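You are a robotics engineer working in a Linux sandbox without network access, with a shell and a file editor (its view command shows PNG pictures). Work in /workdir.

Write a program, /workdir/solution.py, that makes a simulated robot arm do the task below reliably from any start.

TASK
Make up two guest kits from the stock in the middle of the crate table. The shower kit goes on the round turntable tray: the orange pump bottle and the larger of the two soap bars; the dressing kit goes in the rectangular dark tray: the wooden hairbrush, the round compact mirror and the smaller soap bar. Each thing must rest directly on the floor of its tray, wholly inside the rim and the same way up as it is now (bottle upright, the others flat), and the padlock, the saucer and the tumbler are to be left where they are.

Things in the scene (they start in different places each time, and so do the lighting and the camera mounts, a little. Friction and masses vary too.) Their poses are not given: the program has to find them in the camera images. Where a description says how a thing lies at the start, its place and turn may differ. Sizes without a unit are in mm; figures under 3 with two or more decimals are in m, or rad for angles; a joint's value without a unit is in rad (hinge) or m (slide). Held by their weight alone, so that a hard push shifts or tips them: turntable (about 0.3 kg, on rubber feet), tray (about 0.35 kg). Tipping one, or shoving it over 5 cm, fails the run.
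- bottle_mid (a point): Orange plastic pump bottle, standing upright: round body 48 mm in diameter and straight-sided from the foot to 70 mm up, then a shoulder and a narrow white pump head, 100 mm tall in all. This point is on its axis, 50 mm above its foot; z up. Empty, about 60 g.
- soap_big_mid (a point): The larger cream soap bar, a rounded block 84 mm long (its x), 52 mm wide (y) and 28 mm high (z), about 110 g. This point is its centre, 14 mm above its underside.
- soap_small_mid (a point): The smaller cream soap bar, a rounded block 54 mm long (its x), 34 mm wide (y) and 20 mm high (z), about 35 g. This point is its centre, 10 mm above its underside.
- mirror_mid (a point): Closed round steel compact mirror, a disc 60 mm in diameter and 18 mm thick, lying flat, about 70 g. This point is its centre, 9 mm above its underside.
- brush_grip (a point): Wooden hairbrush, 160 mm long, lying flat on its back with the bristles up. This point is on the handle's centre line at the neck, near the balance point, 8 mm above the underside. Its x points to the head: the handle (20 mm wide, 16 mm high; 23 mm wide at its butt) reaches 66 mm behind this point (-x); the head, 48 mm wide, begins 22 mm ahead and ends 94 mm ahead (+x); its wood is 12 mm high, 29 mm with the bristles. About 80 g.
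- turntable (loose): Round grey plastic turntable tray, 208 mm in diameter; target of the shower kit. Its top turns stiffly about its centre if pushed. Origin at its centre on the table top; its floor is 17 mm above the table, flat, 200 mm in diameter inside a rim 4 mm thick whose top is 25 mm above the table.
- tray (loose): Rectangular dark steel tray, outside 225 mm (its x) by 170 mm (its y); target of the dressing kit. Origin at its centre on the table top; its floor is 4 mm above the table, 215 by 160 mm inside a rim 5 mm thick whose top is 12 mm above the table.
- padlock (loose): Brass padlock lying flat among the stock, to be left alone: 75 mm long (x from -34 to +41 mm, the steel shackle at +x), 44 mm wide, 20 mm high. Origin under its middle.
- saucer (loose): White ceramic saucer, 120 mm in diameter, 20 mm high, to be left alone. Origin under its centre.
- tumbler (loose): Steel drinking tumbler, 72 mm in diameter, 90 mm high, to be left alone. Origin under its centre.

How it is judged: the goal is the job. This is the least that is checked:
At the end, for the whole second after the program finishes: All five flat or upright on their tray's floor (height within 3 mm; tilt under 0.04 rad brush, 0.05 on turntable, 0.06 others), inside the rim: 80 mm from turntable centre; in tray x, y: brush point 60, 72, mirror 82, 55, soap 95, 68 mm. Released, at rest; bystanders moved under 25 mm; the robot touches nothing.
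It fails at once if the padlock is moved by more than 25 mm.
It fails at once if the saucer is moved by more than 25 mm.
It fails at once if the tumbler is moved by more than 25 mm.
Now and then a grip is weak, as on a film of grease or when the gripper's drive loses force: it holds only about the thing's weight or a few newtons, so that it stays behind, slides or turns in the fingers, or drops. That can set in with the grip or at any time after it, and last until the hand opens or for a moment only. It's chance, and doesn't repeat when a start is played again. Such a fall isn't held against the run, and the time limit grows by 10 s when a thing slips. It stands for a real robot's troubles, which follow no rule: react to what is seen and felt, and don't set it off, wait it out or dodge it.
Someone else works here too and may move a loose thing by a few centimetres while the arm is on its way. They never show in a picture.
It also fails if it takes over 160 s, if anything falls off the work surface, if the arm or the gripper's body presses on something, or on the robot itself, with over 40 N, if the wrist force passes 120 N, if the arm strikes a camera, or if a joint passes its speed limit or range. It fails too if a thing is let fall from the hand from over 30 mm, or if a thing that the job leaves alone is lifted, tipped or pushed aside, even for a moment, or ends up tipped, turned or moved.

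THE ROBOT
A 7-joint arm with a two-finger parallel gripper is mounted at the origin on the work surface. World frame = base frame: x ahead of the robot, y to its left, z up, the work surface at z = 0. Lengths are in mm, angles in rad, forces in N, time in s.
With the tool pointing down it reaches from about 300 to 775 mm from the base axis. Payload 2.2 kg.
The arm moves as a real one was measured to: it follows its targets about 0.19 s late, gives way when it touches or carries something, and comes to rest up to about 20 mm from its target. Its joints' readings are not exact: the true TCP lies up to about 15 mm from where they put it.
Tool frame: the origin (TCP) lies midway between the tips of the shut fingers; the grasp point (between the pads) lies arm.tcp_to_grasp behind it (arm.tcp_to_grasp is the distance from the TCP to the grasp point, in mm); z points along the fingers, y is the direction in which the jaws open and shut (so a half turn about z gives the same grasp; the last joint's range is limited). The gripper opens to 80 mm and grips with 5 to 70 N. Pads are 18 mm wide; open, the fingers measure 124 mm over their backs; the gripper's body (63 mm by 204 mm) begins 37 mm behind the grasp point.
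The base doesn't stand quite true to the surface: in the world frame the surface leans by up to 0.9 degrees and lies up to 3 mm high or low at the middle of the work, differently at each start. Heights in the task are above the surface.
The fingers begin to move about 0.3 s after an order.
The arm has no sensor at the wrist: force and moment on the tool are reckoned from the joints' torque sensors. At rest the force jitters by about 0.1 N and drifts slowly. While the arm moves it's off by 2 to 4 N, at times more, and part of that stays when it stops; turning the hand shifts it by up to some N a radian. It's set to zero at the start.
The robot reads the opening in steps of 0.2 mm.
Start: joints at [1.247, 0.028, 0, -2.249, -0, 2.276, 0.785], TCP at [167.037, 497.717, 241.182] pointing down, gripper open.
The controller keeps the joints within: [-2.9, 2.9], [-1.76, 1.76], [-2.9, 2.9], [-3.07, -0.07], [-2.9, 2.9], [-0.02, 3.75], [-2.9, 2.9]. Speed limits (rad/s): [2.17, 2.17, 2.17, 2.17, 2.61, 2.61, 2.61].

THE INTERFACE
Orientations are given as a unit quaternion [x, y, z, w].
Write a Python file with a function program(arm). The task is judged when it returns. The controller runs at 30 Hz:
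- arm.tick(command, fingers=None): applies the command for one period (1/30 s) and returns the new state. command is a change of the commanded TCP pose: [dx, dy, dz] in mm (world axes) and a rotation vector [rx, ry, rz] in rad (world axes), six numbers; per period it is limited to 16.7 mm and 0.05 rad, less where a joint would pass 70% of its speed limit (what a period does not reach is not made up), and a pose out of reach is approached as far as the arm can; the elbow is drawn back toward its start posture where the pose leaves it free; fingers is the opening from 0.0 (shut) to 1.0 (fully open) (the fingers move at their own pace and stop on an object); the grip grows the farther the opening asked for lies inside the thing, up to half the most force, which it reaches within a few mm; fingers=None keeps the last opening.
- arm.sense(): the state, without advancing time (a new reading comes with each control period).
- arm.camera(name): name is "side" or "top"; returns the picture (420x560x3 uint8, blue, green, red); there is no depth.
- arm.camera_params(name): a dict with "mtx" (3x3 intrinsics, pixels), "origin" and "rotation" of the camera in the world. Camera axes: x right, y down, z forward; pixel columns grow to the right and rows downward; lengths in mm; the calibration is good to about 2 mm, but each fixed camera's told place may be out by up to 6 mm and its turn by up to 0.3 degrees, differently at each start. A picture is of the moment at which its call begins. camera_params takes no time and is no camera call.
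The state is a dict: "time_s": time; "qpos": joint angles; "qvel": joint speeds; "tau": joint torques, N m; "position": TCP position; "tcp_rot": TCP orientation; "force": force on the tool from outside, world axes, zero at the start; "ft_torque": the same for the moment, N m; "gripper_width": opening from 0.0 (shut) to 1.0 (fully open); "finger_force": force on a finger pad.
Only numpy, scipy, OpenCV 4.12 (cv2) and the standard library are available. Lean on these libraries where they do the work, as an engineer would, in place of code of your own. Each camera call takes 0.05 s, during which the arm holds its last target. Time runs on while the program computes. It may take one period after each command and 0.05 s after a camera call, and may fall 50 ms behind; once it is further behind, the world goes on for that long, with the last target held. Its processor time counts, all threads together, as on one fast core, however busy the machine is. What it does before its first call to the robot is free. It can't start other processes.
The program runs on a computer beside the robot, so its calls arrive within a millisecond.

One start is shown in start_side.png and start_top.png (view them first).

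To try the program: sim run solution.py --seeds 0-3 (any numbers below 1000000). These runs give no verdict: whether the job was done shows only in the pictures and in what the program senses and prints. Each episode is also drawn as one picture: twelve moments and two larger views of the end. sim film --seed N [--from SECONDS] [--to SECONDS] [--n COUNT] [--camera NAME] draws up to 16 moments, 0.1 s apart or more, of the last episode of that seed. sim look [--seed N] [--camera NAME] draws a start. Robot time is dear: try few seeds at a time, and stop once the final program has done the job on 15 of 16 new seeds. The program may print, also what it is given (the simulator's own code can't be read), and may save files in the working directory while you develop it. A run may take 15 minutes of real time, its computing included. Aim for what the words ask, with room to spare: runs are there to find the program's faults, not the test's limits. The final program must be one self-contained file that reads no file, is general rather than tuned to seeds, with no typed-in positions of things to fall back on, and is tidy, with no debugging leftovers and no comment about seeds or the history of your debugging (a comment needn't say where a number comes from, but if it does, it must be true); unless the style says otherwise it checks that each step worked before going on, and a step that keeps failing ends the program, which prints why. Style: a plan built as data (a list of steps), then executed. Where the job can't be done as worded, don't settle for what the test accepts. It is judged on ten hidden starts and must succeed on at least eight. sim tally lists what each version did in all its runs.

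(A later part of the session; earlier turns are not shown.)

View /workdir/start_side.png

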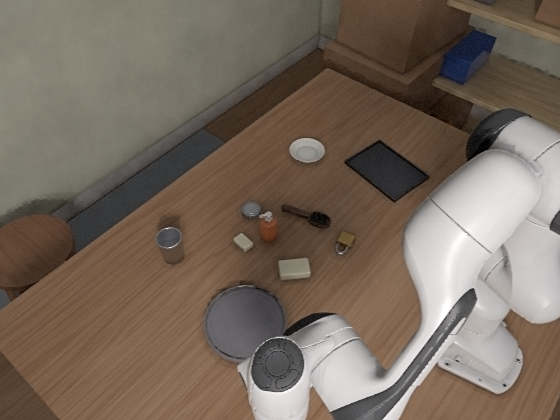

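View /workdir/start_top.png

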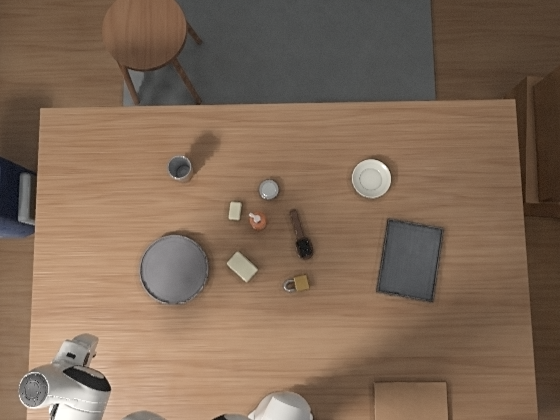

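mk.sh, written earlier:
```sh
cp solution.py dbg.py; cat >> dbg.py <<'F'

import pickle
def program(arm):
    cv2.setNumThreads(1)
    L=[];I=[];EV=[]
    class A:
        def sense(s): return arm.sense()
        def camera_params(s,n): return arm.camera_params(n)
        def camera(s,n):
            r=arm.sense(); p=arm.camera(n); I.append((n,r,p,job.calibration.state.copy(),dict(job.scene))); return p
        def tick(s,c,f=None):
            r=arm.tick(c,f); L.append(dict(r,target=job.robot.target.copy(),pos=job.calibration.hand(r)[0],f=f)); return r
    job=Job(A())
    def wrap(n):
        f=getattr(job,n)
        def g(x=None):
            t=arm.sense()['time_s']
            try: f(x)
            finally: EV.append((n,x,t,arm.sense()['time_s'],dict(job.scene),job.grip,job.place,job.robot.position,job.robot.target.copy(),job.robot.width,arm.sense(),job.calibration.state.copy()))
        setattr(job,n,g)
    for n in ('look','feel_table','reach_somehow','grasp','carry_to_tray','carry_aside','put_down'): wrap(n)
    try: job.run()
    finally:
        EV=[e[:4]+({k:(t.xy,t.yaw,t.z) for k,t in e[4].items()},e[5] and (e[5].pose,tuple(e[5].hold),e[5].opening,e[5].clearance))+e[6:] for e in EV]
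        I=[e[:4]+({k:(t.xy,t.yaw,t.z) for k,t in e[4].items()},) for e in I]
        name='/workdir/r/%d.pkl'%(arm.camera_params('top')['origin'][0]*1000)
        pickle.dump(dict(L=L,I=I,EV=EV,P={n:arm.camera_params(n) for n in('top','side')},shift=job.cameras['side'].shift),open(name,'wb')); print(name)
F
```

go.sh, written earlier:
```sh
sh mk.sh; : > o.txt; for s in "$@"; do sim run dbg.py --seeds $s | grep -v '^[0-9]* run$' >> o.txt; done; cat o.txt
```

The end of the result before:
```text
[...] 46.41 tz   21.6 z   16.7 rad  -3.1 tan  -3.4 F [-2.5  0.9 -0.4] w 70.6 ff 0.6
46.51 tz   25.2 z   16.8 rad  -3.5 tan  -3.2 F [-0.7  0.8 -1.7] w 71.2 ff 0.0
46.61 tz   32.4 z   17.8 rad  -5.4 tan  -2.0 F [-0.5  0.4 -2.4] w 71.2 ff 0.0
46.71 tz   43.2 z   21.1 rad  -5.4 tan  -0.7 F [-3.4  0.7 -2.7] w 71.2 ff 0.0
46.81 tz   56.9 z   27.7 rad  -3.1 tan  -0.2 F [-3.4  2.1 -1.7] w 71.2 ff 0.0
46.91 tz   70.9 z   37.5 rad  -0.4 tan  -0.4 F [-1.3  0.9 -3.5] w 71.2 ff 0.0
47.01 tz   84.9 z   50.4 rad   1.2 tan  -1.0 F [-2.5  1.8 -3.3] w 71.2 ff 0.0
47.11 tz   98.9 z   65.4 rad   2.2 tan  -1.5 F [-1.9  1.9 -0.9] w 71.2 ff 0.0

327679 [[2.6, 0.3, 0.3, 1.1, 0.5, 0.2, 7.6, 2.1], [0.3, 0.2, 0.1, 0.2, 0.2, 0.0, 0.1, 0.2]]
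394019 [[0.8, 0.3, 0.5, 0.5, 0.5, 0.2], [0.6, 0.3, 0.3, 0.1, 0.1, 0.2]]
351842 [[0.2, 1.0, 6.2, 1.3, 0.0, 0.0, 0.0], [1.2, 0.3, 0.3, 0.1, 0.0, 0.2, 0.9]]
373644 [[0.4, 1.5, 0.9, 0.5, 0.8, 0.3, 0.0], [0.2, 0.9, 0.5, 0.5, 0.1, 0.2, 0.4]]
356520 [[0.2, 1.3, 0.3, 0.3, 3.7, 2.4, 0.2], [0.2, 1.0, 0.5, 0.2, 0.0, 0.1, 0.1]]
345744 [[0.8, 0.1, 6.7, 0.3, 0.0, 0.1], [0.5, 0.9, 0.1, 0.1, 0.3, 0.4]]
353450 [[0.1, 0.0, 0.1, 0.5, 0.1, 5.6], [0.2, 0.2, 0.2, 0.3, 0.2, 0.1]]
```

```bash
cd /workdir && sed -n 1,480p solution.py
```

```bash
cd /workdir && sed -n '481,$p' solution.py; sim tally; cat edlib.py go.sh mk.sh
```

```text
"""Make up two guest kits: find the stock in the top camera, and move each thing to its tray.

A plan (a list of steps) is built from what the cameras show and then executed. Every step checks
its own result; when one fails the arm backs off, looks again and a new plan is built.

Positions are in table coordinates: x and y as the top camera sees them, z above the table top.
A hand pose is (x, y, z, yaw, lean) of the TCP: the jaws move level and at right angles to yaw, and
the hand leans from the vertical toward yaw.
Lengths are in mm, angles in rad.
"""
from collections import Counter, namedtuple
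from contextlib import suppress
from dataclasses import dataclass

import cv2
import numpy as np
from scipy import ndimage, optimize
from scipy.spatial.transform import Rotation

# ---------------------------------------------------------------- the job

KITS = {"bottle": "turntable", "soap_big": "turntable",
        "brush": "tray", "soap_small": "tray", "mirror": "tray"}
BYSTANDERS = ("padlock", "saucer", "tumbler")
FLOOR = {"turntable": 17.0, "tray": 4.0}
RIM = {"turntable": 4.0, "tray": 5.0}

# Where the middle of each thing goes in its tray's frame, and the hand's yaw there.
SLOTS = {"bottle": (-55, 0, 0), "soap_big": (32, 0, 0),
         "brush": (0, 39, 0), "mirror": (-43, -31, np.pi / 2), "soap_small": (51, -33, np.pi / 2)}
# The ways a tray's slots may be arranged: (turn, sign of y).
LAYOUTS = {"turntable": [(turn, 1) for turn in np.arange(24) * np.pi / 12],
           "tray": [(turn, sign) for turn in (0, np.pi) for sign in (1, -1)]}

# A way to hold a thing: the shift along its x, the yaw relative to it, its width there, the TCP's
# height above its underside, and the hand's lean.
Hold = namedtuple("Hold", "shift yaw width height lean", defaults=(0.0, 0.0))
HOLDS = {"bottle": [Hold(0, yaw, 48, 59) for yaw in np.arange(-3, 4) * np.pi / 12],     # clear of the nozzle
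         "mirror": [Hold(0, yaw, 60) for yaw in np.arange(12) * np.pi / 12],
         "soap_big": [Hold(shift, 0, 52) for shift in (0, -8, 8, -16, 16)],
         "soap_small": [Hold(shift, 0, 34) for shift in (0, -8, 8)] + [Hold(0, np.pi / 2, 54)],
         "brush": [Hold(shift, 0, 20) for shift in (2, 8, -8, -18)]}
# Holds off balance or with the hand leaning, used only to move a hemmed-in thing to a clear spot.
# A leaning hand stands on the edge of its fingertips, which lifts the TCP.
MAKESHIFT_HOLDS = {
    "soap_big": [Hold(side * 28, 0, 52, 9 * np.sin(lean), side * lean) for side in (1, -1) for lean in (0, 0.25, 0.4, 0.6)],
    "brush": [Hold(shift, 0, width, 9 * np.sin(abs(lean)), lean)
              for shift, width in ((0, 20), (-42, 20), (56, 48)) for lean in (0, 0.25, -0.25, 0.4, -0.4)]}

MAX_FAILURES = 4                       # per step and thing
RATE = 30
FULL_OPEN = 80.0
WEAK_GRIP = 8.0                        # N on a pad
LOOK_POSE = (260.0, 0.0, 300.0, 0.0, 0.0)   # the arm hides nothing from the top camera here
TRAVEL_Z = 140.0                       # the fingertips pass over everything


class StepFailed(Exception):
    """A step did not have the result it should."""


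# ---------------------------------------------------------------- shapes

def turned(points, angle):
    """Planar points turned about the origin; the angle broadcasts against them."""
    points = np.asarray(points, float)
    c, s = np.cos(angle), np.sin(angle)
    return np.stack([c * points[..., 0] - s * points[..., 1], s * points[..., 0] + c * points[..., 1]], -1)


def wrapped(angle):
    return (angle + np.pi) % (2 * np.pi) - np.pi


def box_distance(points, half_x, half_y, radius=0.0):
    """Signed distance of planar points from a rounded rectangle about the origin."""
    dx, dy = np.abs(points[..., 0]) - half_x + radius, np.abs(points[..., 1]) - half_y + radius
    return np.hypot(np.maximum(dx, 0), np.maximum(dy, 0)) + np.minimum(np.maximum(dx, dy), 0) - radius


class Shape:
    """A footprint of rounded rectangles (centre x, half x, half y, corner radius), and a height."""

    def __init__(self, parts, height, period, wall=None):
        self.parts, self.height = parts, height
        self.period = period                         # the turn that leaves it looking the same; 0 if round
        self.wall = wall or (0.1 * height, height)   # the heights between which its outline shows
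        ends = min(p[0] - p[1] for p in parts), max(p[0] + p[1] for p in parts)
        self.middle = sum(ends) / 2
        self.reach = max(np.hypot(abs(p[0]) + p[1], p[2]) for p in parts)
        grid = self.grid(1.0)
        contours, _ = cv2.findContours(np.uint8(self.distance(grid) <= 0), cv2.RETR_EXTERNAL, cv2.CHAIN_APPROX_NONE)
        rough = grid[contours[0][::4, 0, 1], contours[0][::4, 0, 0]]
        slope = np.stack([self.distance(rough + d) - self.distance(rough - d) for d in np.eye(2)], -1)
        self.normals = slope / np.linalg.norm(slope, axis=1, keepdims=True)
        self.outline = rough - self.distance(rough)[:, None] * self.normals
        grid = self.grid(5.0 if self.reach < 70 else 8.0)
        self.inside = grid[self.distance(grid) < -3]

    def grid(self, step):
        ticks = np.arange(-int((self.reach + 15) / step), int((self.reach + 15) / step) + 1) * step
        return np.stack(np.meshgrid(ticks, ticks, indexing="ij"), -1)

    def distance(self, points):
        return np.min([box_distance(points - (x, 0), *size) for x, *size in self.parts], axis=0)


SHAPES = {"turntable": Shape([(0, 104, 104, 104)], 25, 0),
          "tray": Shape([(0, 112.5, 85, 2)], 12, np.pi),
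          "saucer": Shape([(0, 60, 60, 60)], 20, 0),
          "tumbler": Shape([(0, 36, 36, 36)], 90, 0, wall=(85, 90)),
          "padlock": Shape([(-14, 20, 22, 2), (20, 21, 18, 17)], 20, 2 * np.pi),
          "bottle": Shape([(0, 24, 24, 24)], 100, 0, wall=(5, 70)),
          "soap_big": Shape([(0, 42, 26, 6)], 28, np.pi),
          "soap_small": Shape([(0, 27, 17, 5)], 20, np.pi),
          "mirror": Shape([(0, 30, 30, 30)], 18, 0),
          "brush": Shape([(-20, 46, 10.5, 8), (58, 36, 24, 22)], 29, 2 * np.pi, wall=(2, 16))}


@dataclass
class Thing:
    """A thing at a place; z is the height of its underside."""
    name: str
    xy: np.ndarray
    yaw: float
    z: float = 0.0
    fallen: bool = False

    @property
    def shape(self):
        return SHAPES[self.name]

    def to_table(self, points):
        return self.xy + turned(points, self.yaw)

    def distance(self, points):
        return self.shape.distance(turned(points - self.xy, -self.yaw))

    def obstacle(self):
        """Points (x, y, top) that stand for the thing; for a tray, its rim."""
        shape = self.shape
        inner = shape.outline - RIM[self.name] * shape.normals if self.name in RIM else shape.inside[::2]
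        points = self.to_table(np.vstack([shape.outline, inner]))
        return np.column_stack([points, np.full(len(points), self.z + shape.height)])

    def room_in(self, tray):
        """The least gap to the inside of the tray's rim; negative unless wholly inside."""
        return -tray.distance(self.to_table(self.shape.outline)).max() - RIM[tray.name]


def floor_under(xy, trays):
    """The height of what a thing at this place would rest on."""
    return max([FLOOR[tray.name] for tray in trays if tray.distance(xy) < 0], default=0.0)


# ---------------------------------------------------------------- hand-eye calibration

class Calibration:
    """Kalman estimate of where the hand really is, in table coordinates.

    The state holds the offsets of joints 1-6, the shift and turn of the base as the top camera sees
    it, and the table's height and lean. It is updated from sightings of the round cap on top of the
    wrist and from fingertip touches on the table.
    """
    LINKS = [(0, 333, 0), (0, 0, -1), (0, 316, 1), (82.5, 0, 1), (-82.5, 384, -1), (0, 0, 1), (88, 0, 1)]
    TOOL_LENGTH = 219.2
    USUAL_OFFSETS = np.array([-1, 9.5, 2, -5.3, -2, -2, 0]) * 1e-3      # of the joints' readings, as measured
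    CAP_CENTRE, CAP_TILT, CAP_RADIUS = (88.8, 70.5, 0.0), -0.21, 34.1     # in the frame of link 6
    PRIOR = np.array([0.003] * 6 + [3.5] * 3 + [0.0025] * 3 + [2.0, 0.008, 0.008])

    def __init__(self, eye):
        self.eye = np.asarray(eye, float)
        self.state = np.zeros(len(self.PRIOR))
        self.covariance = np.diag(self.PRIOR ** 2)

    def frames(self, reading, state):
        """The frames of links 6 and 7, by the modified Denavit-Hartenberg table."""
        joints = reading["qpos"] + self.USUAL_OFFSETS + np.append(state[:6], 0)
        frame, frames = np.eye(4), []
        for (a, d, twist), angle in zip(self.LINKS, joints):
            c, s, flat = np.cos(angle), np.sin(angle), 1 - abs(twist)
            frame = frame @ np.array([[c, -s, 0, a], [s * flat, c * flat, -twist, -twist * d],
                                      [s * twist, c * twist, flat, flat * d], [0, 0, 0, 1]])
            frames.append(frame)
        return frames[5:]

    def surface(self, xy, state=None):
        """The table's height in the top camera's world."""
        state = self.state if state is None else state
        x, y = xy[..., 0], xy[..., 1]
        return (state[12] + state[13] * (x - 500) + state[14] * y
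                + state[8] + state[9] * (y - self.eye[1]) - state[10] * (x - self.eye[0]))

    def to_world(self, points, state):
        return points + state[6:9] + np.cross(state[9:12], points - self.eye)

    def hand(self, reading, state=None):
        """The TCP's position in table coordinates, and the hand's orientation."""
        state = self.state if state is None else state
        frame = self.frames(reading, state)[1]
        tip = self.to_world(frame[:3, 3] + self.TOOL_LENGTH * frame[:3, 2], state)
        tip[2] -= self.surface(tip, state)
        return tip, Rotation.from_matrix(frame[:3, :3]) * Rotation.from_euler("z", -np.pi / 4)

    def cap(self, reading, state):
        """Points round the edge of the wrist's cap in the top camera's world."""
        around = np.linspace(0, 2 * np.pi, 48, endpoint=False)
        ring = self.CAP_RADIUS * np.column_stack([np.cos(around), 0 * around, np.sin(around)])
        ring = Rotation.from_euler("z", self.CAP_TILT).apply(ring) + self.CAP_CENTRE
        frame = self.frames(reading, state)[0]
        return self.to_world(frame[:3, 3] + ring @ frame[:3, :3].T, state)

    def update(self, predict, measured, sigma):
        """Fold in one measurement, unless it is too far off to be believed."""
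        expected = predict(self.state)
        steps = self.PRIOR * 0.01
        slope = np.column_stack([predict(self.state + step) - expected for step in np.diag(steps)]) / steps
        surprise = measured - expected
        weight = np.linalg.inv(slope @ self.covariance @ slope.T + sigma ** 2 * np.eye(len(surprise)))
        if surprise @ weight @ surprise > 25:
            return False
        gain = self.covariance @ slope.T @ weight
        self.state = self.state + gain @ surprise
        self.covariance = self.covariance - gain @ slope @ self.covariance
        return True

    def see_cap(self, camera, picture, reading):
        """Find the dark cap on the white wrist near where it is expected, and update."""
        grey = cv2.cvtColor(picture, cv2.COLOR_BGR2GRAY).astype(np.float32)
        ring = camera.pixels(self.cap(reading, self.state))
        outward = ring - ring.mean(0)
        outward /= np.linalg.norm(outward, axis=1, keepdims=True)

        def contrast(shifts):
            edge = ring + shifts[:, None]
            return np.clip(sample(grey, edge + 0.8 * outward) - sample(grey, edge - 0.8 * outward), -30, 70).mean(1)

        shift = best_shift(contrast, 10)
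        if contrast(shift[None])[0] < 20:
            return False
        return self.update(lambda state: camera.pixels(self.cap(reading, state)).mean(0), ring.mean(0) + shift, 0.3)

    def touch(self, reading, height):
        """Update from fingertips that rest on a surface of known height."""
        return self.update(lambda state: self.hand(reading, state)[0][2:], np.array([height]), 0.8)


# ---------------------------------------------------------------- vision

def sample(image, pixels):
    return ndimage.map_coordinates(image, [pixels[..., 1], pixels[..., 0]], order=1, mode="nearest")


def ramp(value, zero, one):
    return np.clip((value - zero) / (one - zero), 0, 1)


def best_shift(score, reach):
    """The pixel shift, within reach, with the highest score."""
    shift = np.zeros(2)
    for span, step in ((reach, 1.0), (1.0, 0.1)):
        shifts = shift + np.mgrid[-span:span + 0.01:step, -span:span + 0.01:step].reshape(2, -1).T
        shift = shifts[score(shifts).argmax()]
    return shift


class Camera:
    def __init__(self, params, calibration):
        self.matrix = np.asarray(params["mtx"]) @ Rotation.from_quat(params["rotation"]).as_matrix().T
        self.origin = np.asarray(params["origin"], float)
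        self.calibration = calibration
        self.shift = np.zeros(2)

    def pixels(self, world):
        rays = (world - self.origin) @ self.matrix.T
        return rays[..., :2] / rays[..., 2:] + self.shift

    def project(self, xy, height):
        return self.pixels(np.concatenate([xy, (self.calibration.surface(xy) + height)[..., None]], -1))

    def behind(self, xy, height):
        """The spots on the table that points above it hide from this camera."""
        return xy + (xy - self.origin[:2]) * np.asarray(height / (self.origin[2] - height))[..., None]

    def silhouette(self, thing):
        """The outline of the patch of table that the thing hides, and its outward normals."""
        edge, normals = thing.to_table(thing.shape.outline), turned(thing.shape.normals, thing.yaw)
        far_side = np.sum(normals * (edge - self.origin[:2]), axis=1) > 0
        return self.behind(edge, thing.z + np.take(thing.shape.wall, far_side)), normals


class View:
    """One picture, as log brightness and two log colour ratios, which shadows hardly change."""

    def __init__(self, camera, picture):
        self.camera = camera
        blue, green, red = np.log(picture.astype(np.float32) + 6).transpose(2, 0, 1)
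        self.light, self.red, self.yellow = (blue + green + red) / 3, red - green, green - blue
        spots = camera.project(MAP[::6, ::6], 0)
        red, yellow = sample(self.red, spots), sample(self.yellow, spots)
        coloured = (red > 0.12) & (yellow > 0.12)
        if not coloured.any():
            raise StepFailed("the table is not in the picture")
        self.wood_red, self.wood_yellow = np.median(red[coloured]), np.median(yellow[coloured])
        darkness = np.median(sample(self.light, spots)[coloured]) - self.light
        self.unlike_wood = (np.hypot(self.red - self.wood_red, self.yellow - self.wood_yellow)
                            + 0.15 * ramp(darkness, 0.6, 1.0))         # darker than any shadow

    def patches(self, things):
        """For each thing, the pixels that show it and are plainly not of the table's colour."""
        coloured = np.uint8(self.unlike_wood > 0.13)
        _, labels, stats, _ = cv2.connectedComponentsWithStats(coloured)
        maybe_arm = stats[labels, cv2.CC_STAT_AREA] > 9000
        patches = {}
        for thing in things:
            outline = np.zeros_like(coloured)
            cv2.fillPoly(outline, [np.int32(np.round(self.camera.project(self.camera.silhouette(thing)[0], 0)))], 1)
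            margin = np.ones((5, 5), np.uint8)
            patches[thing.name] = np.nonzero(coloured & np.where(maybe_arm, cv2.erode(outline, margin), cv2.dilate(outline, margin)))
        return patches

    def bared(self, earlier, patches):
        """For each patch of an earlier view, how wide a strip of it (in pixels) shows bare table now.

        The arm is not of the table's colour, so what it hides does not count. Nor do single rows of
        pixels, or specks that do not join up with the open table.
        """
        square = np.ones((2, 2), np.uint8)
        _, labels, stats, _ = cv2.connectedComponentsWithStats(cv2.erode(np.uint8(self.unlike_wood < 0.1), square))
        open_table = (labels > 0) & (stats[labels, cv2.CC_STAT_AREA] > 400)
        bare = open_table & cv2.erode(np.uint8(self.unlike_wood < earlier.unlike_wood - 0.08), square)
        return {name: bare[patch].sum() / np.sqrt(max(len(patch[0]), 100)) for name, patch in patches.items()}

    def align_to(self, things):
        """Shift this view's camera so that things located by the other one fall on their images."""
        edge, normals = (np.vstack(part) for part in zip(*map(self.camera.silhouette, things)))
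        outer, inner = self.camera.project(edge + 5 * normals, 0), self.camera.project(edge - 5 * normals, 0)
        wood = ramp(self.unlike_wood, 0.14, 0.06)

        def contrast(shifts):
            return (sample(wood, outer + shifts[:, None]) - sample(wood, inner + shifts[:, None])).mean(1)

        self.camera.shift = self.camera.shift + best_shift(contrast, 8)

    def nozzle_yaw(self, bottle):
        """The direction in which the bottle's white nozzle points."""
        yaws = np.arange(36) * np.pi / 18
        rays = bottle.xy + turned([(14, 0), (18, 0), (22, 0)], yaws[:, None])
        pixels = self.camera.project(rays, bottle.z + 97)
        return yaws[(0.2 * sample(self.light, pixels) - sample(self.red, pixels)).mean(1).argmax()]


def matched_filters(shape):
    """For each turn of the shape, a filter giving its mean inside less the mean just outside."""
    filters, shrink = [], 1 - np.mean(shape.wall) / CAMERA_HEIGHT      # what is higher looks larger
    for yaw in np.arange(0, shape.period, np.pi / 15) if shape.period else [0.0]:
        distance = shape.distance(turned(shape.grid(CELL) * shrink, -yaw))
        inner, outer = (distance < 0) & (distance > -25), (distance > 2) & (distance < 12)
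        filters.append((yaw, np.float32(inner / inner.sum() - outer / outer.sum())))
    return filters


# Things are searched for on a map of the table, as the top camera sees it.
CELL = 3.0
CAMERA_HEIGHT = 1730.0
MAP = np.stack(np.meshgrid(np.arange(220, 970, CELL), np.arange(-600, 600, CELL), indexing="ij"), -1)
BEHIND_ARM = (MAP[..., 0] < 285) & (np.abs(MAP[..., 1]) < 200)
NEAR_ENOUGH = np.linalg.norm(MAP, axis=-1) < 860        # for anything that the arm is to move
FILTERS = {name: matched_filters(shape) for name, shape in SHAPES.items()}
MIN_MATCH = 0.3


def cells(xy):
    """Column and row on the map."""
    return ((xy - MAP[0, 0]) / CELL)[..., ::-1]


def match(camera, name, evidence, trays):
    """The best place for a thing on a map of the evidence for it, and how good a match that is."""
    shape, evidence = SHAPES[name], np.float32(evidence * ~BEHIND_ARM)
    peaks = [(cv2.minMaxLoc(cv2.filter2D(evidence, -1, kernel, borderType=cv2.BORDER_REPLICATE)), yaw)
             for yaw, kernel in FILTERS[name]]
    (_, score, _, (column, row)), yaw = max(peaks, key=lambda peak: peak[0][1])
    seen = MAP[row, column]
    z = floor_under(seen, trays)
    xy = seen + (camera.origin[:2] - seen) * (z + np.mean(shape.wall)) / camera.origin[2]

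    def moved(change):
        return Thing(name, xy + change[:2], yaw + (change[2] / shape.reach if shape.period else 0), z)

    blur = 6.0 if name in FLOOR else 3.5
    across = np.linspace(-2, 2, 8)

    def misfit(change):
        edge, normals = camera.silhouette(moved(change))
        profile = sample(evidence, cells(edge + blur * across[:, None, None] * normals)).mean(1)
        return profile @ (across * np.exp(-across ** 2 / 2))

    size = 3 if shape.period else 2
    options = {"initial_simplex": np.vstack([np.full(size, -1.0), 2 * np.eye(size)]), "xatol": 0.25, "fatol": 1.0}
    return moved(optimize.minimize(misfit, np.zeros(size), method="Nelder-Mead", options=options).x), score


def find_things(view, skip=None):
    """Locate everything (but a thing in the hand) in a view from the top camera."""
    pixels = np.float32(view.camera.project(MAP, 0))
    light, red, yellow = (cv2.remap(channel, pixels, None, cv2.INTER_LINEAR, borderMode=cv2.BORDER_REPLICATE)
                          for channel in (view.light, view.red, view.yellow))
    scene = {}

    def locate(name, evidence):
        if name != skip:
            scene[name], score = match(view.camera, name, evidence, [scene[tray] for tray in FLOOR if tray in scene])
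            if score < MIN_MATCH:
                raise StepFailed(f"the {name} is not to be seen")

    def covered(*names, by=5):
        mask = np.zeros(light.shape, np.uint8)
        for name in set(names) & set(scene):
            edge, normals = view.camera.silhouette(scene[name])
            cv2.fillPoly(mask, [np.int32(np.round(cells(edge + by * normals)))], 1)
        return mask > 0

    def disc(diameter):
        return cv2.getStructuringElement(cv2.MORPH_ELLIPSE, (int(diameter / CELL) | 1,) * 2)

    grey = ramp(red + yellow, view.wood_red + view.wood_yellow - 0.06, 0.15)
    locate("turntable", grey * ramp(light, 4.0, 4.4))
    locate("tray", grey * ~covered("turntable"))
    on_table, in_trays = ~covered(*FLOOR), covered(*FLOOR, by=-12)
    tray_light, tray_red = (np.median(channel[covered("tray", by=0)]) for channel in (light, red))
    locate("saucer", grey * on_table * ramp(light, 4.6, 4.9))
    locate("tumbler", grey * on_table * ~covered("saucer") * ramp(light, 5.4, 4.7))

    free = NEAR_ENOUGH & ~covered("saucer", "tumbler", by=2)
    orange = np.where(in_trays, ramp(red, 0.18, 0.28), ramp(red, view.wood_red + 0.03, view.wood_red + 0.09))
    orange = cv2.morphologyEx(np.float32(orange * ramp(light, 4.4, 4.6) * free), cv2.MORPH_OPEN, disc(6))
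    white = np.where(on_table, ramp(red, view.wood_red - 0.02, view.wood_red - 0.08), ramp(light, 5.05, 5.25))
    pump = white * cv2.dilate(orange, disc(30)) * free
    locate("bottle", cv2.morphologyEx(np.float32(np.maximum(orange, pump)), cv2.MORPH_CLOSE, disc(21)))

    free &= ~covered("bottle", by=2)
    pale = ramp(red, view.wood_red - 0.03, 0.08) * ramp(light, 4.5, 4.8)
    cream = np.float32(pale * ramp(yellow - red, 0.025, 0.06))
    cream = np.where(on_table, pale * cv2.dilate(cv2.morphologyEx(cream, cv2.MORPH_OPEN, disc(12)), disc(18)), cream)
    locate("soap_big", cream * free)
    free &= ~covered("soap_big", by=2)
    locate("soap_small", cream * free)
    free &= ~covered("soap_small", by=2)
    brighter = np.where(on_table, ramp(light, 4.0, 4.3), ramp(light, tray_light + 0.1, tray_light + 0.4))
    locate("mirror", grey * brighter * free * ~covered("turntable"))

    free &= ~covered("mirror", by=2)
    darker = cv2.morphologyEx(cv2.GaussianBlur(light, (0, 0), 1), cv2.MORPH_BLACKHAT, np.ones((21, 21), np.uint8))
    on_wood = ramp(darker, 0.1, 0.5) * ramp(yellow, view.wood_yellow + 0.05, view.wood_yellow - 0.04) * on_table
    on_grey = cv2.morphologyEx(np.float32(ramp(red - tray_red, 0.06, 0.14) * in_trays * free), cv2.MORPH_CLOSE, disc(33))
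    locate("brush", np.where(in_trays, on_grey, on_wood) * free)

    free = ~covered(*scene, by=2)
    brass = np.float32(ramp(yellow - red, 0.08, 0.16) * ramp(yellow, 0.28, 0.36))
    steel = ramp(yellow, view.wood_yellow - 0.02, view.wood_yellow - 0.08) * cv2.dilate(brass, disc(90))
    locate("padlock", cv2.morphologyEx(np.float32((brass + steel) * free), cv2.MORPH_CLOSE, disc(21)))

    if bottle := scene.get("bottle"):
        bottle.yaw = view.nozzle_yaw(bottle)
        overhang = orange[covered("bottle", by=45) & ~covered("bottle", "brush", by=6)].sum() * CELL ** 2
        bottle.fallen = overhang > (550 if bottle.z else 1000)       # mm^2; on wood its glow adds to the area
    return scene


# ---------------------------------------------------------------- choosing grips, places and routes

Grip = namedtuple("Grip", "pose hold opening clearance makeshift")
ROOMY = 13.0        # clearance beyond this is not worth seeking
RELEASE_GAP = 6.0   # how far each finger backs off to let go, at the least
CARRY_SAG = 8.0     # how far the hand runs below its path when it moves sideways


def obstacles(things):
    """The points that stand for these things."""
```

```text
    return np.vstack([thing.obstacle() for thing in things])


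def hand_clearance(poses, opening, points):
    """The least gap between the hand, at any of these poses, and the obstacle points."""
    poses = np.atleast_2d(poses)[:, None]
    local = turned(points[:, :2] - poses[..., :2], -poses[..., 3])
    top, lean = points[:, 2] - poses[..., 2], poses[..., 4]
    gaps = []
    for rise in (top, np.minimum(top, 55), np.minimum(top, 0)) if lean.any() else (top,):
        across, depth = np.moveaxis(turned(np.stack([local[..., 0], rise], -1), lean), -1, 0)
        section = np.stack([across, local[..., 1]], -1)          # depth runs up the hand from its fingertips
        fingers = box_distance(section, 10.5, opening / 2 + np.clip(12 + 0.3 * depth, 12, 22))
        gaps += [np.maximum(fingers, -depth).min(), np.maximum(box_distance(section, 31.5, 102, 10), 46 - depth).min()]
    return min(gaps)


def held_at(name, hold, pose):
    """The thing as it hangs in the hand at this pose."""
    yaw = pose[3] - hold.yaw
    return Thing(name, pose[:2] - turned((hold.shift, 0), yaw), yaw, pose[2] - hold.height)


def load_clearance(load, points):
    return np.maximum(load.distance(points[:, :2]), load.z - points[:, 2]).min()


def wrist_angle(pose):
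    """About where the last joint stands at this pose."""
    return np.arctan2(pose[..., 1], pose[..., 0]) - pose[..., 3] + np.pi / 4


def arm_angles(pose):
    """About where the shoulder and the elbow stand at this pose, but for constants; the elbow is straight at 0."""
    upper_arm, forearm, shoulder_height, wrist_offset = 327, 393, 333, 88
    lean = pose[..., 4] * np.cos(pose[..., 3] - np.arctan2(pose[..., 1], pose[..., 0]))     # its outward part
    flange = pose[..., :2] + Calibration.TOOL_LENGTH * np.sin(pose[..., 4:]) * turned((1, 0), pose[..., 3])
    out = np.linalg.norm(flange, axis=-1) - wrist_offset * np.cos(lean)
    up = pose[..., 2] + Calibration.TOOL_LENGTH * np.cos(pose[..., 4]) + wrist_offset * np.sin(lean) - shoulder_height
    elbow = np.arccos(np.clip((out ** 2 + up ** 2 - upper_arm ** 2 - forearm ** 2) / (2 * upper_arm * forearm), -1, 1))
    return np.arctan2(out, up) - np.arctan2(forearm * np.sin(elbow), upper_arm + forearm * np.cos(elbow)), elbow


def within_reach(pose):
    """Whether the elbow stays well bent here and above; a leaning hand also needs room toward the base."""
    elbow = min(arm_angles(pose)[1], arm_angles(np.array([*pose[:2], TRAVEL_Z, *pose[3:]]))[1])
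    return elbow > 0.4 and np.hypot(*pose[:2]) > (500 if pose[4] else 310)


def choose_grip(thing, others, side_eye):
    """The hold and opening that leave the fingers most room, on the inside and the outside."""
    points = obstacles(others)
    points = points[(np.linalg.norm(points[:, :2] - thing.xy, axis=1) < 200) | (points[:, 2] > 50)]
    points = points[thing.distance(points[:, :2]) > 0]        # a rim that it lies on is not in the way
    sight = np.arctan2(*(thing.xy - side_eye[:2])[::-1])
    options = []
    for hold in HOLDS[thing.name] + MAKESHIFT_HOLDS.get(thing.name, []):
        makeshift = hold not in HOLDS[thing.name]
        pose = np.array([*thing.to_table((hold.shift, 0)), thing.z + hold.height, thing.yaw + hold.yaw, 0.0])
        half_turns = round(wrist_angle(pose) / np.pi)         # that bring the wrist nearest to mid-range
        hold = hold._replace(yaw=hold.yaw + half_turns * np.pi, lean=hold.lean * (-1) ** half_turns)
        pose[3:] = thing.yaw + hold.yaw, hold.lean
        effort = 100 * (not within_reach(pose)) + 5 * makeshift + 3 * abs(hold.lean)
        effort += 0.06 * abs(hold.shift) + 0.1 * hold.width
        effort += abs(np.sin(pose[3] - sight))                # broadside to the side camera, the hand hides least
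        for opening in np.unique(np.minimum(hold.width + 2 * np.arange(5, 19, 2), FULL_OPEN)):
            outer, inner = hand_clearance(pose, opening, points), (opening - hold.width) / 2
            merit = min(outer, inner, ROOMY) + 0.1 * min(outer, 25) + 0.12 * inner - effort
            options.append((merit, Grip(pose, hold, opening, outer, makeshift)))
    return max(options, key=lambda option: option[0])[1]


def slot_poses(name, hold, tray, layout):
    """The hand's poses, within the wrist's range, that put a thing in its slot."""
    (x, y, yaw), (turn, sign) = SLOTS[name], layout
    middle = tray.to_table(turned((x, sign * y), turn))
    poses = []
    for hand_yaw in wrapped(tray.yaw + turn + yaw) + np.pi * np.arange(-2, 3):
        xy = middle + turned((hold.shift - SHAPES[name].middle, 0), hand_yaw - hold.yaw)
        poses.append(np.array([*xy, FLOOR[tray.name] + hold.height, hand_yaw, 0.0]))
    return [pose for pose in poses if abs(wrist_angle(pose)) < 2.45]


def choose_clear_spot(name, hold, start, scene, wanted):
    """The nearest pose at which to let go of a thing so that it has the wanted room for a proper hold."""
    points = obstacles(thing for other, thing in scene.items() if other != name)
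    points = points[np.linalg.norm(points[:, :2] - start[:2], axis=1) < 380]
    shifts = sorted(np.mgrid[-180:181:30, -180:181:30].reshape(2, -1).T, key=np.linalg.norm)
    best = (3.0, None)
    for shift in shifts:
        pose = np.array([*(start[:2] + shift), hold.height, *start[3:]])
        pose[2] += floor_under(held_at(name, hold, pose).xy, [scene[tray] for tray in FLOOR])
        if pose[0] < 360 or not within_reach(pose):
            continue
        load = held_at(name, hold, pose)
        room = min(load_clearance(load, points), hand_clearance(pose, hold.width + 2 * RELEASE_GAP, points),
                   hand_clearance(np.array([*load.xy, load.z + HOLDS[name][0].height, load.yaw, 0]),
                                  HOLDS[name][0].width + 20, points))
        if room > wanted:
            return pose
        best = max(best, (room, pose), key=lambda option: option[0])
    if best[1] is None:
        raise StepFailed("there is no clear spot to move it to")
    return best[1]


def choose_place(name, hold, start, scene, waiting):
    """The pose at which to let go: in the layout with most room for this thing and those still to come."""
    tray = scene[KITS[name]]
    later = [other for other in waiting if KITS[other] == tray.name and other != name]
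    points = obstacles(thing for other, thing in scene.items() if other != name)
    points = points[np.linalg.norm(points[:, :2] - tray.xy, axis=1) < 230]

    def room(member, its_hold, pose):
        return min(hand_clearance(pose, its_hold.width + 2 * RELEASE_GAP, points),
                   load_clearance(held_at(member, its_hold, pose), points), ROOMY)

    options = []
    for layout in LAYOUTS[tray.name]:
        merit = 0.0
        for member in later:
            pose = slot_poses(member, HOLDS[member][0], tray, layout)[0]
            merit += room(member, HOLDS[member][0], pose)
            if member == "soap_big":          # on the near side, so that it need not pass over the bottle
                merit -= 0.03 * np.linalg.norm(pose[:2] - scene[member].xy)
        for pose in slot_poses(name, hold, tray, layout):
            effort = abs(pose[3] - start[3]) + 0.005 * np.linalg.norm(pose[:2] - start[:2])
            options.append((merit + 1.5 * room(name, hold, pose) - effort, pose))
    slot = max(options, key=lambda option: option[0])[1]
    nudges = [np.append(turned((x, y), tray.yaw), (0, 0, 0)) for x in range(-15, 16, 5) for y in range(-15, 16, 5)]
    pose = slot + max(nudges, key=lambda nudge: room(name, hold, slot + nudge) - 0.2 * np.linalg.norm(nudge))
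    if room(name, hold, pose) < 3:
        raise StepFailed(f"there is no room for it in the {tray.name}")
    return pose


def curve(start, end, bend, along):
    """Poses along a path from start to end that bulges sideways by bend."""
    chord = end[:2] - start[:2]
    sideways = np.append(turned(chord, np.pi / 2) / max(np.linalg.norm(chord), 1), (0, 0, 0))
    along = along[:, None]
    return start + along * (end - start) + 4 * along * (1 - along) * bend * sideways


def choose_route(name, hold, start, end, scene):
    """The height and bend of a carry: clear of everything, low, and over bare table where it can be."""
    others = [thing for other, thing in scene.items() if other != name]
    points = obstacles(others)
    options = []
    for lift in (50, 65, 85, 110, 140):
        z = lift + hold.height
        tall = np.vstack([points[points[:, 2] > lift - 20], (0, 0, 0)])
        for bend in (0, -40, 40, -80, 80, -120, 120):
            path = curve(start, end, bend, np.linspace(0, 1, 17))
            path[:, 2] = z
            if bend and (path[1:-1, 0].min() < min(380, start[0], end[0]) or np.hypot(*path[1:-1, :2].T).max() > 740):
                continue
            room = min(hand_clearance(path, hold.width, tall),
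                       *(load_clearance(held_at(name, hold, pose), tall) for pose in path))
            flown_over = sum((1.0 if thing.name in BYSTANDERS else 0.4) * ramp(thing.distance(path[:, :2]), 65, 25).sum()
                             for thing in others if thing.name not in FLOOR)
            options.append((20 * max(18 - room, 0) + 10 * flown_over + lift + 0.1 * abs(bend), z, bend))
        if min(options)[0] < lift + 15:
            break
    _, z, bend = min(options)
    return z + CARRY_SAG, bend


# ---------------------------------------------------------------- motion

class Robot:
    """Moves the hand in table coordinates, making up for joint friction, and minds what it holds."""
    FRICTION_RADIAL, FRICTION_UP = -7.5, 4.0      # by how much the command must lead when the hand rises
    STICTION = np.array([8.0] * 3 + [0.04] * 3)   # how far friction may hold the hand off its target
    GAIN, INTEGRAL_GAIN = 0.2, 0.06
    TURN_RATES = (1.3, 0.3, 1.3, 1.2, 1.2, 1.0)   # rad/s of yaw, lean, wrist, shoulder, elbow and base
    LAG = 0.22                                    # s
    CREEP = 16.0                                  # mm/s, when a touch is expected
    SQUEEZE = 9.0                                 # how far inside a thing the fingers are sent

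    def __init__(self, arm, calibration):
        self.arm, self.calibration = arm, calibration
        self.reading = arm.sense()
        self.sent_position = np.array(self.reading["position"])
        self.sent_orientation = Rotation.from_quat(self.reading["tcp_rot"])
        heading = self.sent_orientation.as_matrix()[:2, 0]
        self.target = np.array([*self.position, np.arctan2(heading[1], heading[0]), 0.0])
        self.rising = 0                           # from -1 to 1: which way friction is to be overcome
        self.trim = np.zeros(6)                   # the integral part of the steering
        self.opening = FULL_OPEN
        self.held_width = None

    @property
    def width(self):
        return self.reading["gripper_width"] * FULL_OPEN

    @property
    def position(self):
        return self.calibration.hand(self.reading)[0]

    def error(self):
        """The shift and the turn from where the hand is to its target."""
        position, orientation = self.calibration.hand(self.reading)
        wanted = Rotation.from_euler("xyz", [np.pi, self.target[4], self.target[3]])
        return np.append(self.target[:3] - position, (wanted * orientation.inv()).as_rotvec())

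    def tick(self, steer=False):
        """One control period toward the target. Steering holds x, y and the orientation on it."""
        error = self.error()
        lead = error + self.trim
        lead[:2] += self.rising * self.FRICTION_RADIAL * self.target[:2] / np.linalg.norm(self.target[:2])
        lead[2] += self.rising * self.FRICTION_UP
        if steer:
            error[2] = 0
            self.trim += self.INTEGRAL_GAIN * error
            lead += self.GAIN * error
        shift = self.reading["position"] + lead[:3] - self.sent_position
        turn = (Rotation.from_rotvec(lead[3:]) * Rotation.from_quat(self.reading["tcp_rot"])
                * self.sent_orientation.inv()).as_rotvec()
        shift *= 16.0 / max(np.linalg.norm(shift), 16.0)
        turn *= 0.048 / max(np.linalg.norm(turn), 0.048)
        self.sent_position = self.sent_position + shift
        self.sent_orientation = Rotation.from_rotvec(turn) * self.sent_orientation
        self.reading = self.arm.tick(np.append(shift, turn), self.opening / FULL_OPEN)
        if self.held_width and (abs(self.width - self.held_width) > 4 or self.reading["finger_force"] < WEAK_GRIP):
            self.held_width = None
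            raise StepFailed("the grip gave way")

    def wait(self, seconds, steer=False):
        for _ in range(round(seconds * RATE)):
            self.tick(steer)

    def travel(self, pose, speed=390.0, bend=0.0):
        """A smooth move to rest at a pose. Speed is the peak; it is less where a joint would turn too fast."""
        path = curve(self.target, np.array(pose, float), bend, np.linspace(0, 1, 41))
        turns = np.column_stack([path[:, 3:], wrist_angle(path), *arm_angles(path), np.arctan2(path[:, 1], path[:, 0])])
        pace = np.maximum(np.linalg.norm(np.diff(path[:, :3], axis=0), axis=1) / speed,
                          np.abs(np.diff(turns, axis=0) / self.TURN_RATES).max(1))
        clock = np.append(0, np.cumsum(pace))
        ease = np.hanning(round(0.7 * RATE))
        moments = np.convolve(np.append(np.arange(0, clock[-1], 1 / RATE), np.full(len(ease), clock[-1])),
                              ease / ease.sum())[:-len(ease)]
        self.rising = 0
        for moment in moments:
            self.target = np.array([np.interp(moment, clock, column) for column in path.T])
            self.trim *= 0.93
            self.tick()
        self.target = path[-1]
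        self.wait(0.3)
        for _ in range(RATE):
            if np.abs(self.reading["qvel"]).max() < 0.05:
                break
            self.tick()
        miss = self.error()
        lost = miss - np.clip(miss, -self.STICTION, self.STICTION)      # motion that the controller dropped
        self.sent_position = self.sent_position - lost[:3]
        self.sent_orientation = Rotation.from_rotvec(-lost[3:]) * self.sent_orientation
        if np.linalg.norm(miss[:3]) > 30 or np.linalg.norm(miss[3:]) > 0.15:
            raise StepFailed(f"the hand stopped {np.linalg.norm(miss[:3]):.0f} mm from where it was sent")

    def stop(self):
        """Come to rest about where the hand is."""
        self.held_width, self.rising = None, 0
        self.target[:3] += 0.6 * (self.position - self.target[:3])
        self.wait(0.4)

    def rise(self, z, speed=140.0):
        """Straight up to a height."""
        if self.target[2] >= z:
            return
        self.rising, pace = 1, 0.0
        while self.target[2] < z:
            pace = min(pace + 12, speed)
            self.target[2] = min(self.target[2] + pace / RATE, z)
            self.tick(steer=True)
        self.wait(0.1, steer=True)

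    def lower(self, end, slow_below, feel=True):
        """Straight down, at a creep below a height, until the hand meets something or reaches the end.
< truncated lines 280-302 >
...dths = []
        while len(widths) < 2 * RATE and abs(self.width - opening) > 1:
            self.tick()
            widths.append(self.width)
            if len(widths) > 16 and np.ptp(widths[-4:]) < 0.3:
                break


# ---------------------------------------------------------------- the steps

Step = namedtuple("Step", "action thing")
PUT_IN_TRAY = ("reach", "grasp", "carry_to_tray", "put_down", "look", "confirm")
MOVE_ASIDE = ("reach_somehow", "grasp", "carry_aside", "put_down", "look")


class Job:
    def __init__(self, arm):
        self.arm = arm
        self.calibration = Calibration(arm.camera_params("top")["origin"])
        self.cameras = {name: Camera(arm.camera_params(name), self.calibration) for name in ("top", "side")}
        self.robot = Robot(arm, self.calibration)
        self.scene = {}
        self.surveyed = {}          # for each camera, its view when the things were located, and their patches
        self.doubted = {}           # where things were thought to be when they seemed to have moved
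        self.set_down = set()       # the things last handled by a proper setting down
        self.table_felt = False
        self.grip = self.place = None
        self.held = None            # the thing that the fingers are closed on

    # -- seeing

    def views(self):
        """Views from both cameras; the top one also refines the calibration."""
        reading = self.arm.sense()
        pictures = {name: self.arm.camera(name) for name in self.cameras}
        self.calibration.see_cap(self.cameras["top"], pictures["top"], reading)
        return {name: View(camera, pictures[name]) for name, camera in self.cameras.items()}

    def survey(self, skip=None):
        views = self.views()
        first = not self.scene
        self.scene = find_things(views["top"], skip)
        if first:
            views["side"].align_to(self.scene.values())
        on_table = [thing for thing in self.scene.values() if not thing.z]
        self.surveyed = {camera: (view, view.patches(on_table)) for camera, view in views.items()}

    def shifted(self, least=0.7):
        """The things that have left bare table where they were, but for those a new look found in place."""
        views = self.views()
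        moved = {name for camera, (earlier, patches) in self.surveyed.items()
                 for name, strip in views[camera].bared(earlier, patches).items() if strip > least and name != self.held
                 and np.linalg.norm(self.scene[name].xy - self.doubted.get(name, np.inf)) > 5}
        self.doubted.update({name: self.scene[name].xy for name in moved})
        return sorted(moved)

    def waiting(self):
        """The things that are not yet properly in their trays."""
        return [name for name, tray in KITS.items() if name not in self.set_down
                or self.scene[name].fallen or self.scene[name].room_in(self.scene[tray]) < 3]

    def trays(self):
        return [self.scene[tray] for tray in FLOOR]

    def others(self, *names):
        return [thing for name, thing in self.scene.items() if name not in names]

    def grip_for(self, name, gone=()):
        return choose_grip(self.scene[name], self.others(name, *gone), self.cameras["side"].origin)

    # -- planning

    def plan(self):
        """The steps still to do. Things are taken in the kits' order, but hemmed-in ones later."""
        if not self.scene:
            return [Step("look", None)]
        waiting, gone = self.waiting(), []
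        steps = [] if self.table_felt else [Step("feel_table", None)]
        while waiting:
            grips = {name: self.grip_for(name, gone) for name in waiting}
            name = max(waiting, key=lambda name: min(grips[name].clearance, 8) - 4 * grips[name].makeshift)
            if grips[name].makeshift:           # what follows depends on where it comes to lie
                return steps + [Step(action, name) for action in MOVE_ASIDE]
            steps += [Step(action, name) for action in PUT_IN_TRAY]
            waiting.remove(name)
            gone.append(name)
        return steps

    # -- actions

    def look(self, _=None):
        """Draw back out of the top camera's view and locate everything."""
        self.robot.rise(TRAVEL_Z)
        if self.robot.target[4]:
            self.robot.travel([*self.robot.target[:2], TRAVEL_Z + 40, self.robot.target[3], 0.0])
        self.robot.travel(LOOK_POSE)
        self.survey()

    def feel_table(self, _):
        """Learn the table's height by touching a bare spot near the bottle."""
        points, bottle = obstacles(self.scene.values()), self.scene["bottle"]
        spots = [np.array([x, y, 0.0, 0.0, 0.0]) for x in range(380, 700, 30) for y in range(-210, 211, 30)]
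        spots = [spot for spot in spots if not floor_under(spot[:2], self.trays())]
        spot = max(spots, key=lambda spot: min(hand_clearance(spot, 10, points), 45)
                   - 0.05 * np.linalg.norm(spot[:2] - bottle.xy))
        self.robot.opening = 10.0
        self.hover(spot)
        met = self.robot.lower(-25, slow_below=12)
        if not (met and self.calibration.touch(self.robot.reading, 0.0)):
            raise StepFailed("the fingers did not meet the table where it should be")
        self.table_felt = True
        self.robot.rise(TRAVEL_Z)

    def hover(self, pose):
        """Go above a pose, and make sure that nothing has been moved meanwhile."""
        self.robot.travel([*pose[:2], TRAVEL_Z, *pose[3:]])
        moved = self.shifted()
        if moved:
            raise StepFailed(f"moved meanwhile: {', '.join(moved)}")

    def reach(self, name):
        """Reach for the thing with a hold that is fit for putting it in its tray."""
        if self.grip_for(name).makeshift:
            raise StepFailed("it is hemmed in now")
        self.reach_somehow(name)

    def reach_somehow(self, name):
        """Bring the open fingers down on both sides of the thing."""
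        robot, grip = self.robot, self.grip_for(name)
        if self.scene[name].fallen:
            raise StepFailed("it lies on its side, and this program cannot stand it up")
        if grip.clearance < 2 or not within_reach(grip.pose):
            raise StepFailed("the fingers cannot get beside it")
        self.grip, robot.opening, z = grip, grip.opening, grip.pose[2]
        self.hover(grip.pose)
        self.set_down.discard(name)
        if name == "bottle":
            robot.lower(z, slow_below=z + 8)
        else:                                   # flat things are held with the fingertips down on the floor
            tips = grip.pose[:2] + turned([(0, -grip.opening / 2), (0, grip.opening / 2)], grip.pose[3])
            floors = {floor_under(tip, self.trays()) for tip in tips}
            z = max(floors) + grip.hold.height
            if robot.lower(z - 15, slow_below=z + 4) and len(floors) == 1 and robot.position[2] < z + 8:
                self.calibration.touch(robot.reading, z)
        if abs(robot.position[2] - z) > 7:
            raise StepFailed(f"the fingers stopped {robot.position[2] - z:+.0f} mm from the height for the hold")

    def grasp(self, name):
        """Close the fingers; their opening and force must fit the thing."""
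        robot, width = self.robot, self.grip.hold.width
        self.held = name
        robot.move_fingers(width - robot.SQUEEZE)
        if abs(robot.width - width) > 5 or robot.reading["finger_force"] < WEAK_GRIP:
            raise StepFailed(f"the fingers closed to {robot.width:.0f} mm with {robot.reading['finger_force']:.0f} N")
        robot.held_width = robot.width

    def carry(self, name, place):
        """Lift the thing and take it above a place."""
        robot, self.place = self.robot, place
        z, bend = choose_route(name, self.grip.hold, robot.target, place, self.scene)
        robot.rise(z, speed=90)
        robot.travel([*place[:2], z, *place[3:]], speed=220, bend=bend)

    def carry_aside(self, name):
        self.carry(name, choose_clear_spot(name, self.grip.hold, self.robot.target, self.scene, wanted=18))

    def carry_to_tray(self, name):
        """Take the thing above its slot; if the tray has been moved meanwhile, look again and follow it."""
        robot, hold = self.robot, self.grip.hold
        for _ in range(MAX_FAILURES):
            self.carry(name, choose_place(name, hold, robot.target, self.scene, self.waiting()))
            if not {KITS[name], "tumbler"} & set(self.shifted(least=1.5)):
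                return
            robot.rise(TRAVEL_Z + hold.height)
            robot.travel(LOOK_POSE, speed=240)
            self.survey(skip=name)
            robot.travel([*self.place[:2], TRAVEL_Z + hold.height, *self.place[3:]], speed=240)
        raise StepFailed("its tray keeps moving")

    def release(self):
        """Open the fingers, by up to half of the room there is behind them."""
        robot, width = self.robot, self.grip.hold.width
        room = hand_clearance(robot.target, width, obstacles(self.others(self.held)))
        robot.move_fingers(min(width + 2 * np.clip(room / 2, RELEASE_GAP, 12), FULL_OPEN))
        self.held = None

    def put_down(self, name):
        """Lower the thing until it stands, and let go."""
        robot, z = self.robot, self.place[2]
        if not robot.lower(z - 15, slow_below=z + 8, feel=False):
            raise StepFailed("it did not touch down")
        height = robot.position[2] - z
        self.release()
        if height > 12:
            raise StepFailed(f"it touched down {height:.0f} mm too high")
        self.set_down.add(name)
        self.doubted.clear()

    def confirm(self, name):
        """The last look must show the thing inside its tray."""
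        if name in self.waiting():
            raise StepFailed(f"it is not standing clear inside the {KITS[name]}'s rim")
        room = self.scene[name].room_in(self.scene[KITS[name]])
        self.say(f"{name} is in the {KITS[name]}, {room:.0f} mm inside the rim")

    # -- execution

    def recover(self):
        """Stop, put down safely whatever is still between the fingers, and let go."""
        robot = self.robot
        robot.stop()
        if self.held and robot.width > robot.opening + 2:
            hold = self.grip.hold
            with suppress(StepFailed):
                if robot.target[2] - hold.height > 35:
                    spot = choose_clear_spot(self.held, hold, robot.target, self.scene, wanted=8)
                    robot.travel([*spot[:2], *robot.target[2:]], speed=150)
            floor = floor_under(robot.target[:2], self.trays()) + hold.height
            robot.lower(floor - 15, slow_below=floor + 12, feel=False)
        if self.held:
            self.release()
        self.scene = {}

    def say(self, text):
        print(f"{self.arm.sense()['time_s']:5.1f} s  {text}")

    def run(self):
        """Execute plans until nothing is left to do, or one step has failed too often."""
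        failures = Counter()
        while steps := self.plan():
            for step in steps:
                try:
                    getattr(self, step.action)(step.thing)
                except StepFailed as problem:
                    self.say(f"{step.action} {step.thing or ''}: {problem}")
                    failures[step] += 1
                    self.recover()
                    if failures[step] == MAX_FAILURES:
                        self.robot.rise(TRAVEL_Z)
                        self.say("giving up: this step keeps failing")
                        return
                    break
        self.say("both kits are made up")


def program(arm):
    cv2.setNumThreads(1)
    Job(arm).run()
version 1, cap.py: 2 runs, on seeds 0-1; peak wrist force 0 N, highest fall 0 mm, largest shift of a thing to be left alone 0 mm
version 2, probe.py: 1 runs, on seeds 0; peak wrist force 18 N, highest fall 0 mm, largest shift of a thing to be left alone 0 mm
version 3, probe2.py: 3 runs, on seeds 1-3; peak wrist force 2 N, highest fall 0 mm, largest shift of a thing to be left alone 0 mm
version 4, probe3.py: 1 runs, on seeds 0; peak wrist force 1 N, highest fall 0 mm, largest shift of a thing to be left alone 0 mm
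version 5, dbg.py: 2 runs, on seeds 0-1; peak wrist force 13 N, highest fall 0 mm, largest shift of a thing to be left alone 0 mm
version 6, dbg.py: 3 runs, on seeds 1-3; peak wrist force 13 N, highest fall 0 mm, largest shift of a thing to be left alone 0 mm
version 7, dbg.py: 4 runs, on seeds 5,15,23,35; peak wrist force 11 N, highest fall 0 mm, largest shift of a thing to be left alone 0 mm
version 8, dbg.py: 3 runs, on seeds 35,128,165; peak wrist force 11 N, highest fall 0 mm, largest shift of a thing to be left alone 0 mm
version 9, inj.py: 1 runs, on seeds 7; peak wrist force 8 N, highest fall 0 mm, largest shift of a thing to be left alone 0 mm
version 10, inj.py: 1 runs, on seeds 7; peak wrist force 9 N, highest fall 0 mm, largest shift of a thing to be left alone 0 mm
The program as it stands hasn't run.
s=open('solution.py').read()
def rep(a,b):
    global s
    assert s.count(a)==1,(a,s.count(a)); s=s.replace(a,b); open('solution.py','w').write(s)
def between(a,b,new):
    global s
    assert s.count(a)==1,(a,s.count(a)); i=s.index(a); j=s.index(b,i) if b else len(s)
    s=s[:i]+new+s[j:]; open('solution.py','w').write(s)
sh mk.sh; : > o.txt; for s in "$@"; do sim run dbg.py --seeds $s | grep -v '^[0-9]* run$' >> o.txt; done; cat o.txt
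cp solution.py dbg.py; cat >> dbg.py <<'F'

import pickle
def program(arm):
    cv2.setNumThreads(1)
    L=[];I=[];EV=[]
    class A:
        def sense(s): return arm.sense()
        def camera_params(s,n): return arm.camera_params(n)
        def camera(s,n):
            r=arm.sense(); p=arm.camera(n); I.append((n,r,p,job.calibration.state.copy(),dict(job.scene))); return p
        def tick(s,c,f=None):
            r=arm.tick(c,f); L.append(dict(r,target=job.robot.target.copy(),pos=job.calibration.hand(r)[0],f=f)); return r
    job=Job(A())
    def wrap(n):
        f=getattr(job,n)
        def g(x=None):
            t=arm.sense()['time_s']
            try: f(x)
            finally: EV.append((n,x,t,arm.sense()['time_s'],dict(job.scene),job.grip,job.place,job.robot.position,job.robot.target.copy(),job.robot.width,arm.sense(),job.calibration.state.copy()))
        setattr(job,n,g)
    for n in ('look','feel_table','reach_somehow','grasp','carry_to_tray','carry_aside','put_down'): wrap(n)
    try: job.run()
    finally:
        EV=[e[:4]+({k:(t.xy,t.yaw,t.z) for k,t in e[4].items()},e[5] and (e[5].pose,tuple(e[5].hold),e[5].opening,e[5].clearance))+e[6:] for e in EV]
        I=[e[:4]+({k:(t.xy,t.yaw,t.z) for k,t in e[4].items()},) for e in I]
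        name='/workdir/r/%d.pkl'%(arm.camera_params('top')['origin'][0]*1000)
        pickle.dump(dict(L=L,I=I,EV=EV,P={n:arm.camera_params(n) for n in('top','side')},shift=job.cameras['side'].shift),open(name,'wb')); print(name)
F
```

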